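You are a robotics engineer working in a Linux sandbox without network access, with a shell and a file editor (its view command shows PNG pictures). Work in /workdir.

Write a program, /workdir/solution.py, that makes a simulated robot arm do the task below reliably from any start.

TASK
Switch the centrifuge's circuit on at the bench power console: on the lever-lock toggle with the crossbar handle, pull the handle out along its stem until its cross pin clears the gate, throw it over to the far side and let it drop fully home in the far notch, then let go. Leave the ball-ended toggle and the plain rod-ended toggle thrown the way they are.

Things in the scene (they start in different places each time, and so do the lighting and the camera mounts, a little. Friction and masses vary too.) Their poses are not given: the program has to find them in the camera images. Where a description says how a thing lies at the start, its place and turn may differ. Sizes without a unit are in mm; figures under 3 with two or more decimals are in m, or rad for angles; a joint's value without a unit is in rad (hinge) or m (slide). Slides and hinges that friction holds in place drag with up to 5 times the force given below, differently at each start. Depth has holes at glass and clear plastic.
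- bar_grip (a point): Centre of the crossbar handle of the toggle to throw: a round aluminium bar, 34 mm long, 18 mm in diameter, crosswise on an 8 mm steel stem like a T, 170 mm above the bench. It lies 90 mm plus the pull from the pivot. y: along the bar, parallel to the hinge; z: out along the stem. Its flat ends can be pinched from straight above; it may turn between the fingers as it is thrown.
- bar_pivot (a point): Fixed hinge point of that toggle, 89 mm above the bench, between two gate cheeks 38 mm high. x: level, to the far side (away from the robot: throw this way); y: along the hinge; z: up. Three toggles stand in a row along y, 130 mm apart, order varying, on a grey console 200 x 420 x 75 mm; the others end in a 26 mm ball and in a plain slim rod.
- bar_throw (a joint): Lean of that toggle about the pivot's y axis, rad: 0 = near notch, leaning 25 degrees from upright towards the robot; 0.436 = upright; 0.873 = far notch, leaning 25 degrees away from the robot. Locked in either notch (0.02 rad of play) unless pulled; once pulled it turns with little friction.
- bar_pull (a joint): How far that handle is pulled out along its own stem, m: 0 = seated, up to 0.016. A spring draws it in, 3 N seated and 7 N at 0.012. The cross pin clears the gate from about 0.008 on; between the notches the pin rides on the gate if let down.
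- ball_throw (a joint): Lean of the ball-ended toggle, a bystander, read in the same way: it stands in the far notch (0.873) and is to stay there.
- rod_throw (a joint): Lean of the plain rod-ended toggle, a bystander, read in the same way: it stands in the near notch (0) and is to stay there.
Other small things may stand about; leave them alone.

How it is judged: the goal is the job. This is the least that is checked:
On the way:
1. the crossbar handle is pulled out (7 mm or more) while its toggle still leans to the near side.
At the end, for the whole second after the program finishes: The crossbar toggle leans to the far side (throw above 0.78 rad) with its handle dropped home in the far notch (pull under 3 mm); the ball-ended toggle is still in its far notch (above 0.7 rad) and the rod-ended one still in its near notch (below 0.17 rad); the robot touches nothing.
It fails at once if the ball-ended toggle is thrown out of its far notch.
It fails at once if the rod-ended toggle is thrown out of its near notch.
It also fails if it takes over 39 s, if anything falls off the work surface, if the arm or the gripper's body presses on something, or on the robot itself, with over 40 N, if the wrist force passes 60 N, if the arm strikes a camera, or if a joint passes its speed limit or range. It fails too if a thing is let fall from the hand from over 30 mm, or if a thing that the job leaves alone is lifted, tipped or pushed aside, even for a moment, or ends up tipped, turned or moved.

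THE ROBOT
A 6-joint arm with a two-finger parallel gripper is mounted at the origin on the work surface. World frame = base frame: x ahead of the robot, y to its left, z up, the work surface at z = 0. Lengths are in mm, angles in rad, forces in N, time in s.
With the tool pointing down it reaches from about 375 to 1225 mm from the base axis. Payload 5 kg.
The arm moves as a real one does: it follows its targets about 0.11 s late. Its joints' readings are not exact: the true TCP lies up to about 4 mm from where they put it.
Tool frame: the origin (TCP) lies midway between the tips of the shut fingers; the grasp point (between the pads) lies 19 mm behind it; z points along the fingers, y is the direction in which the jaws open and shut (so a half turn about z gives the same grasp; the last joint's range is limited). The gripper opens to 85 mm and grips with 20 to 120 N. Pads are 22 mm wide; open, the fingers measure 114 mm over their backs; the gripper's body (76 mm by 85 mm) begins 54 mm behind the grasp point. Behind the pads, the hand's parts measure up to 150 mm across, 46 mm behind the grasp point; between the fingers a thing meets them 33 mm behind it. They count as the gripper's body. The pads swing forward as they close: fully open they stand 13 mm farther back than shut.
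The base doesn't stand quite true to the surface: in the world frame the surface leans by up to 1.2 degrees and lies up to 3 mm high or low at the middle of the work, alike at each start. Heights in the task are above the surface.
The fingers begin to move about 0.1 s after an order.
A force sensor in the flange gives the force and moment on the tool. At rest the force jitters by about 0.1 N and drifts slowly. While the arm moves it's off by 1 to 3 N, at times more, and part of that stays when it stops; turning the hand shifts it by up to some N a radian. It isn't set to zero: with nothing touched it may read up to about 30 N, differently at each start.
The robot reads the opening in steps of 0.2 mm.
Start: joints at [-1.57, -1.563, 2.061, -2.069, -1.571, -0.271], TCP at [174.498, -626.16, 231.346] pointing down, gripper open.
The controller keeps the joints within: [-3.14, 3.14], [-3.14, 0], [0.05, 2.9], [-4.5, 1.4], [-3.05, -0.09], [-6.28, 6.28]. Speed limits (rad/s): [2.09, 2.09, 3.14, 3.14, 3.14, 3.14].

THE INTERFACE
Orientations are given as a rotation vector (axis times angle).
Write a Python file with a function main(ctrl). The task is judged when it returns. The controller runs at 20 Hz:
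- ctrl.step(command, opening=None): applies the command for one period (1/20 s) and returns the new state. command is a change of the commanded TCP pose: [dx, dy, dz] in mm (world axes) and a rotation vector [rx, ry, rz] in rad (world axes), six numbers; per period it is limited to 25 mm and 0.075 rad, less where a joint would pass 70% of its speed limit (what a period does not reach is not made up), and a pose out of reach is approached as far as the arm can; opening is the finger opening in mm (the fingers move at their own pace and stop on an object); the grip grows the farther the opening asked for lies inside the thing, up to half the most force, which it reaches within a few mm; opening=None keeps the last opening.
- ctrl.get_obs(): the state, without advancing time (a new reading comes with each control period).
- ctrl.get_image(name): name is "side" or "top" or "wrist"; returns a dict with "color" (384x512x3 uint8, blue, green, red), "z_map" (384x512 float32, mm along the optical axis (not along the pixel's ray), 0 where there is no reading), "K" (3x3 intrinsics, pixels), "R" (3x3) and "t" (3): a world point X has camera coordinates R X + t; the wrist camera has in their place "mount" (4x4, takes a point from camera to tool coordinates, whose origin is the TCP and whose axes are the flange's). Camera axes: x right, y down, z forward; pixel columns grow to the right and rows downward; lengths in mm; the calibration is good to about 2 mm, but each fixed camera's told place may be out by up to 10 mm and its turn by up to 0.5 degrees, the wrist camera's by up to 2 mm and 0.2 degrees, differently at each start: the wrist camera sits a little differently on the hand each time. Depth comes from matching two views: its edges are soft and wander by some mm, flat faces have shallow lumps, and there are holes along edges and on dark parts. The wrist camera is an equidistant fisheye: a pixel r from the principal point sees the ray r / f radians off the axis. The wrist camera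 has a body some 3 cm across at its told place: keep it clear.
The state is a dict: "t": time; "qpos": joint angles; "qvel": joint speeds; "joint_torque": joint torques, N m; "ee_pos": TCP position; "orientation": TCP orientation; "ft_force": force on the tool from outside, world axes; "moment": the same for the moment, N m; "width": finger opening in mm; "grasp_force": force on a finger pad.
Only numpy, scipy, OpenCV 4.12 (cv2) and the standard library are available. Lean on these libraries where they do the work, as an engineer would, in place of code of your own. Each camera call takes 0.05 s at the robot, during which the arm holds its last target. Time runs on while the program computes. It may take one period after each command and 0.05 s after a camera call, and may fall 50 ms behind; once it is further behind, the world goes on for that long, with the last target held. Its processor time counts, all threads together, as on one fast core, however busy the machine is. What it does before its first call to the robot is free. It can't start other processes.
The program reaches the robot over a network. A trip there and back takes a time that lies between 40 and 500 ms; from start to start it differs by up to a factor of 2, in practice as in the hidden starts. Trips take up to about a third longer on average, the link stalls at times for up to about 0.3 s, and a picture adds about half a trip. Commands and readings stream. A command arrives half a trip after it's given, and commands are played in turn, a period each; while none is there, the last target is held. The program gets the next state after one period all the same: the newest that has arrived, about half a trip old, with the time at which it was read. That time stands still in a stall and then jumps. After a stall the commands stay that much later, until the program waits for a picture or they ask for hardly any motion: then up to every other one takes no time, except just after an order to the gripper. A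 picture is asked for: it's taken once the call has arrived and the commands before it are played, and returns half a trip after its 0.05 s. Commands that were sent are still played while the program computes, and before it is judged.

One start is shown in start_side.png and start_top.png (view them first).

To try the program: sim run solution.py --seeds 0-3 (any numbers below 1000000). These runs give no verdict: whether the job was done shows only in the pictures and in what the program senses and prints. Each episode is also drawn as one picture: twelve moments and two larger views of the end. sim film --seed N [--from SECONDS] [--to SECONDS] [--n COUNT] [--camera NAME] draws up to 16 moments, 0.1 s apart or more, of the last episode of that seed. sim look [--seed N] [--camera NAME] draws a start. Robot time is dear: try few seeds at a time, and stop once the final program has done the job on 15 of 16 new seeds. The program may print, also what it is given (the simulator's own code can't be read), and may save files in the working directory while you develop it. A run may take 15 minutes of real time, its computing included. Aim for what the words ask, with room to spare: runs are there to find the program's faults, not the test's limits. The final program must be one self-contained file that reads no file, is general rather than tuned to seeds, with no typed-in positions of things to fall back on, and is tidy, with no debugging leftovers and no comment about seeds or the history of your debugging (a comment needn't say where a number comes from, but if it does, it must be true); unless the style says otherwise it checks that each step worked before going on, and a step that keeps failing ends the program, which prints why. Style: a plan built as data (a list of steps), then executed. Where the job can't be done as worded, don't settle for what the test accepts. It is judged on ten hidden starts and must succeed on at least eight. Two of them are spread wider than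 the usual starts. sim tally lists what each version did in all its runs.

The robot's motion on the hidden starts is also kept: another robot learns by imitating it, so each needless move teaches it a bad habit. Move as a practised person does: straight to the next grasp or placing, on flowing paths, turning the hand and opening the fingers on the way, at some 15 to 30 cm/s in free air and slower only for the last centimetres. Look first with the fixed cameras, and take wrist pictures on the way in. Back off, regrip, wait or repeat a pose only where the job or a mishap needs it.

View /workdir/start_side.png

View /workdir/start_top.png

```bash
cd /workdir; ls -la; sim --help; sim run --help; sim look --help; sim film --help; python3 -c "import numpy, scipy, cv2; print(numpy.__version__, scipy.__version__)"; python3 -c "import matplotlib"; nproc
```

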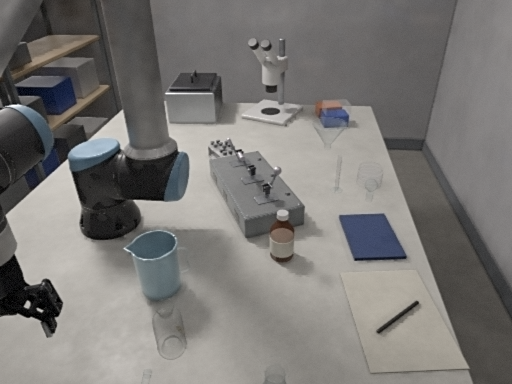

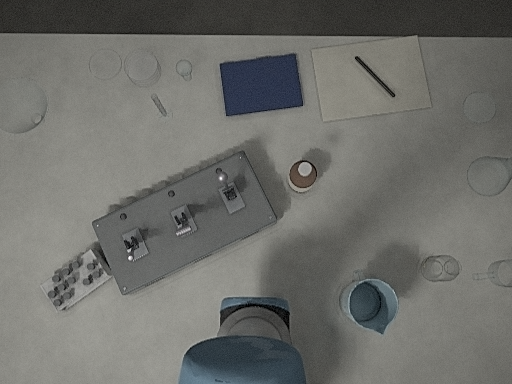

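```text
total 532
drwxr-xr-x  3 agent agent   4096 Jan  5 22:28 .
drwxr-xr-x 23 root  root    4096 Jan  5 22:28 ..
drwxr-xr-x  2 agent agent   4096 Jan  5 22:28 pics
-rw-r--r--  1 agent agent 251444 Jan  1  1970 start_side.png
-rw-r--r--  1 agent agent 275084 Jan  1  1970 start_top.png
usage: sim [-h] {run,look,film,tally} ...

positional arguments:
  {run,look,film,tally}

options:
  -h, --help            show this help message and exit
usage: sim run [-h] [--seeds SEEDS] [--film] program

positional arguments:
  program

options:
  -h, --help     show this help message and exit
  --seeds SEEDS
  --film
usage: sim look [-h] [--seed SEED] [--camera CAMERA]

options:
  -h, --help       show this help message and exit
  --seed SEED
  --camera CAMERA
usage: sim film [-h] [--seed SEED] [--from START] [--to STOP] [--n N]
                [--camera CAMERA]

options:
  -h, --help       show this help message and exit
  --seed SEED
  --from START
  --to STOP
  --n N
  --camera CAMERA
2.3.5 1.16.1
4
Traceback (most recent call last):
  File "<string>", line 1, in <module>
    import matplotlib
ModuleNotFoundError: No module named 'matplotlib'
```

```bash
cd /workdir; mkdir -p data; cat > grab.py <<'E'
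import pickle, time, numpy as np
def main(ctrl):
    o=ctrl.get_obs(); print(o)
    d={}
    for n in ("top","side","wrist"):
        d[n]=ctrl.get_image(n); print(n, ctrl.get_obs()['t'])
    d['obs']=o
    for n in ("top","side","wrist"):
        print({k:np.round(v,3).tolist() for k,v in d[n].items() if k not in('color','z_map')})
    pickle.dump(d,open('data/g_%d.pkl'%int(abs(d['top']['t'][0]*1000)),'wb'))
    print(int(abs(d['top']['t'][0]*1000)))
E
sim run grab.py --seeds 0-5; ls data pics; sim look --seed 7
```

```text
seed 0: ran (1.68 s)
  peaks (forces smoothed over 0.04 s; joint_speed as a share of its limit): {'wrist_N': 0.03, 'joint_speed': 0.0}
  printed:
    {'t': 0.0, 'qpos': array([-1.57000198, -1.56330093,  2.06120372, -2.06879926, -1.57079954,
           -0.27100524]), 'qvel': array([ 0.00197014, -0.00092667, -0.00382035, -0.00165489, -0.00224859,
           -0.00035727]), 'joint_torque': array([-1.35681138e-01, -4.16547768e+01, -4.15154073e+01, -4.14451858e+00,
            3.29897975e-03,  9.06421058e-03]), 'ee_pos': array([ 174.49650972, -626.15791469,  231.34433257]), 'orientation': array([ 2.50185939e+00, -1.89994497e+00,  9.12186418e-05]), 'ft_force': array([  6.55478923,  12.33183172, -20.63881891]), 'moment': array([ 0.41937819, -0.02315211,  0.11996564]), 'grasp_force': 0.0, 'width': 85.47}
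    top 0.1
    side 0.2333
    wrist 0.3667
    {'K': [[495.457, 0.0, 257.482], [0.0, 495.457, 187.823], [0.0, 0.0, 1.0]], 'R': [[-0.01, -1.0, -0.005], [-0.984, 0.011, -0.179], [0.179, 0.003, -0.984]], 't': [-11.487, 525.498, 1216.148]}
    {'K': [[398.886, 0.0, 257.682], [0.0, 398.886, 188.505], [0.0, 0.0, 1.0]], 'R': [[0.994, 0.111, 0.005], [0.06, -0.493, -0.868], [-0.094, 0.863, -0.497]], 't': [-498.252, 106.374, 1280.48]}
    {'K': [[297.319, 0.0, 257.267], [0.0, 297.319, 192.521], [0.0, 0.0, 1.0]], 'mount': [[0.001, -0.958, -0.287, 73.08], [1.0, 0.001, 0.001, -19.084], [-0.0, -0.287, 0.958, -143.779], [0.0, 0.0, 0.0, 1.0]]}
    11487
seed 1: ran (1.67 s)
  peaks (forces smoothed over 0.04 s; joint_speed as a share of its limit): {'wrist_N': 0.03, 'joint_speed': 0.0}
  printed:
    {'t': 0.0, 'qpos': array([-1.56999956, -1.56329872,  2.06120035, -2.06880167, -1.57079886,
           -0.27099884]), 'qvel': array([-0.00062339,  0.00090159, -0.0032672 , -0.00025008,  0.0049684 ,
            0.00291517]), 'joint_torque': array([-1.30759696e-01, -4.16845368e+01, -4.15041749e+01, -4.14114824e+00,
            2.83775500e-02,  2.11203961e-02]), 'ee_pos': array([ 174.49822418, -626.16019955,  231.34533017]), 'orientation': array([ 2.50185368e+00, -1.89994849e+00,  9.54618632e-05]), 'ft_force': array([  1.76279407, -11.94628676,  -5.32712473]), 'moment': array([ 0.03275071, -0.00661232,  0.03451098]), 'grasp_force': 0.0, 'width': 85.47}
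    top 0.1
    side 0.2167
    wrist 0.3417
    {'K': [[495.457, 0.0, 257.482], [0.0, 495.457, 187.823], [0.0, 0.0, 1.0]], 'R': [[-0.02, -1.0, -0.013], [-0.982, 0.022, -0.187], [0.187, 0.009, -0.982]], 't': [14.232, 517.099, 1233.35]}
    {'K': [[398.886, 0.0, 257.682], [0.0, 398.886, 188.505], [0.0, 0.0, 1.0]], 'R': [[0.995, 0.092, -0.026], [0.024, -0.511, -0.859], [-0.092, 0.855, -0.511]], 't': [-495.866, 124.007, 1277.632]}
    {'K': [[297.319, 0.0, 257.267], [0.0, 297.319, 192.521], [0.0, 0.0, 1.0]], 'mount': [[0.001, -0.958, -0.287, 73.08], [1.0, 0.001, 0.001, -19.082], [-0.0, -0.287, 0.958, -143.782], [0.0, 0.0, 0.0, 1.0]]}
    14231
seed 2: ran (1.83 s)
  peaks (forces smoothed over 0.04 s; joint_speed as a share of its limit): {'wrist_N': 0.03, 'joint_speed': 0.0}
  printed:
    {'t': 0.0, 'qpos': array([-1.56999631, -1.56329864,  2.0612019 , -2.06879949, -1.57080149,
           -0.2709969 ]), 'qvel': array([-0.00109109, -0.00144001,  0.00232043,  0.00125919,  0.00315113,
           -0.00311501]), 'joint_torque': array([-1.35599609e-01, -4.17045417e+01, -4.15162942e+01, -4.14497101e+00,
            5.35826680e-03, -1.63615179e-02]), 'ee_pos': array([ 174.49949826, -626.1581287 ,  231.34404952]), 'orientation': array([ 2.50185608e+00, -1.89994772e+00,  8.85405488e-05]), 'ft_force': array([ -0.49246701,  -4.39607182, -17.76223846]), 'moment': array([ 0.08321913, -0.27139586,  0.06569477]), 'grasp_force': 0.0, 'width': 85.47}
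    top 0.2167
    side 0.3583
    wrist 0.5
    {'K': [[495.457, 0.0, 257.482], [0.0, 495.457, 187.823], [0.0, 0.0, 1.0]], 'R': [[0.014, -1.0, 0.021], [-0.983, -0.017, -0.184], [0.184, -0.018, -0.983]], 't': [-24.749, 529.821, 1241.683]}
    {'K': [[398.886, 0.0, 257.682], [0.0, 398.886, 188.505], [0.0, 0.0, 1.0]], 'R': [[0.995, 0.103, 0.014], [0.067, -0.528, -0.847], [-0.079, 0.843, -0.532]], 't': [-513.577, 94.491, 1280.468]}
    {'K': [[297.319, 0.0, 257.267], [0.0, 297.319, 192.521], [0.0, 0.0, 1.0]], 'mount': [[0.001, -0.958, -0.287, 73.077], [1.0, 0.001, 0.001, -19.079], [-0.0, -0.287, 0.958, -143.785], [0.0, 0.0, 0.0, 1.0]]}
    24749
seed 3: ran (1.77 s)
  peaks (forces smoothed over 0.04 s; joint_speed as a share of its limit): {'wrist_N': 0.03, 'joint_speed': 0.0}
  printed:
    {'t': 0.0, 'qpos': array([-1.56999865, -1.56329907,  2.06119949, -2.06879976, -1.57079561,
           -0.27100012]), 'qvel': array([-0.00170873,  0.00211434,  0.0003459 ,  0.00200576,  0.0001377 ,
           -0.00223427]), 'joint_torque': array([-1.54594370e-01, -4.17381520e+01, -4.15214070e+01, -4.11950972e+00,
            1.60676822e-02, -3.26827000e-03]), 'ee_pos': array([ 174.49973735, -626.15995336,  231.34585665]), 'orientation': array([ 2.50185777e+00, -1.89994728e+00,  9.88705264e-05]), 'ft_force': array([5.8784561 , 0.11359919, 0.81702562]), 'moment': array([-0.00976978, -0.07501153,  0.0517513 ]), 'grasp_force': 0.0, 'width': 85.47}
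    top 0.1167
    side 0.2833
    wrist 0.4417
    {'K': [[495.457, 0.0, 257.482], [0.0, 495.457, 187.823], [0.0, 0.0, 1.0]], 'R': [[0.023, -1.0, -0.011], [-0.988, -0.021, -0.153], [0.153, 0.014, -0.988]], 't': [-3.333, 502.404, 1256.228]}
    {'K': [[398.886, 0.0, 257.682], [0.0, 398.886, 188.505], [0.0, 0.0, 1.0]], 'R': [[0.994, 0.105, 0.009], [0.061, -0.504, -0.862], [-0.086, 0.857, -0.507]], 't': [-489.713, 108.461, 1254.069]}
    {'K': [[297.319, 0.0, 257.267], [0.0, 297.319, 192.521], [0.0, 0.0, 1.0]], 'mount': [[0.001, -0.958, -0.287, 73.078], [1.0, 0.001, 0.001, -19.083], [-0.0, -0.287, 0.958, -143.781], [0.0, 0.0, 0.0, 1.0]]}
    3332
seed 4: ran (1.72 s)
  peaks (forces smoothed over 0.04 s; joint_speed as a share of its limit): {'wrist_N': 0.03, 'joint_speed': 0.0}
  printed:
    {'t': 0.0, 'qpos': array([-1.56999899, -1.56329862,  2.06120122, -2.06879783, -1.57079836,
           -0.27100028]), 'qvel': array([-0.00031521,  0.00112856, -0.00113131, -0.00176807, -0.00085242,
            0.00053486]), 'joint_torque': array([-1.39557493e-01, -4.17221504e+01, -4.15215087e+01, -4.13597113e+00,
           -1.49379446e-02, -1.24327953e-02]), 'ee_pos': array([ 174.49872602, -626.15849917,  231.34426238]), 'orientation': array([ 2.50185889e+00, -1.89994848e+00,  9.15087678e-05]), 'ft_force': array([-14.78578913,  -1.36149474,  -4.40071965]), 'moment': array([-0.07265729,  0.40896324,  0.12683894]), 'grasp_force': 0.0, 'width': 85.47}
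    top 0.1
    side 0.2417
    wrist 0.3917
    {'K': [[495.457, 0.0, 257.482], [0.0, 495.457, 187.823], [0.0, 0.0, 1.0]], 'R': [[0.009, -1.0, -0.02], [-0.982, -0.005, -0.188], [0.188, 0.022, -0.982]], 't': [1.58, 520.795, 1234.121]}
    {'K': [[398.886, 0.0, 257.682], [0.0, 398.886, 188.505], [0.0, 0.0, 1.0]], 'R': [[0.989, 0.151, -0.0], [0.076, -0.499, -0.863], [-0.13, 0.853, -0.505]], 't': [-464.228, 103.856, 1328.621]}
    {'K': [[297.319, 0.0, 257.267], [0.0, 297.319, 192.521], [0.0, 0.0, 1.0]], 'mount': [[0.001, -0.958, -0.287, 73.081], [1.0, 0.001, 0.001, -19.082], [-0.0, -0.287, 0.958, -143.782], [0.0, 0.0, 0.0, 1.0]]}
    1579
seed 5: ran (1.94 s)
  peaks (forces smoothed over 0.04 s; joint_speed as a share of its limit): {'wrist_N': 0.03, 'joint_speed': 0.0}
  printed:
    {'t': 0.0, 'qpos': array([-1.56999847, -1.56330118,  2.06120059, -2.06880345, -1.5707979 ,
           -0.27100332]), 'qvel': array([ 0.0011138 ,  0.00419861, -0.001893  , -0.0034414 ,  0.0020345 ,
           -0.00041624]), 'joint_torque': array([-1.37312654e-01, -4.17637452e+01, -4.15442401e+01, -4.12551092e+00,
           -2.10291025e-02,  1.05521163e-02]), 'ee_pos': array([ 174.49918745, -626.16026414,  231.34693466]), 'orientation': array([ 2.50185690e+00, -1.89993995e+00,  1.00470185e-04]), 'ft_force': array([  2.71107514, -14.46436671,  -2.86830799]), 'moment': array([-0.9836849 , -0.094293  , -0.46042913]), 'grasp_force': 0.0, 'width': 85.47}
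    top 0.1
    side 0.4583
    wrist 0.6083
    {'K': [[495.457, 0.0, 257.482], [0.0, 495.457, 187.823], [0.0, 0.0, 1.0]], 'R': [[-0.019, -1.0, 0.01], [-0.984, 0.017, -0.176], [0.175, -0.014, -0.984]], 't': [-6.144, 512.787, 1227.936]}
    {'K': [[398.886, 0.0, 257.682], [0.0, 398.886, 188.505], [0.0, 0.0, 1.0]], 'R': [[0.996, 0.09, -0.021], [0.027, -0.496, -0.868], [-0.089, 0.863, -0.497]], 't': [-481.872, 148.447, 1278.785]}
    {'K': [[297.319, 0.0, 257.267], [0.0, 297.319, 192.521], [0.0, 0.0, 1.0]], 'mount': [[0.001, -0.958, -0.287, 73.077], [1.0, 0.001, 0.001, -19.081], [-0.0, -0.287, 0.958, -143.784], [0.0, 0.0, 0.0, 1.0]]}
    6143
6 run
data:
g_11487.pkl
g_14231.pkl
g_1579.pkl
g_24749.pkl
g_3332.pkl
g_6143.pkl

pics:
picture: /workdir/pics/look_1.png
```

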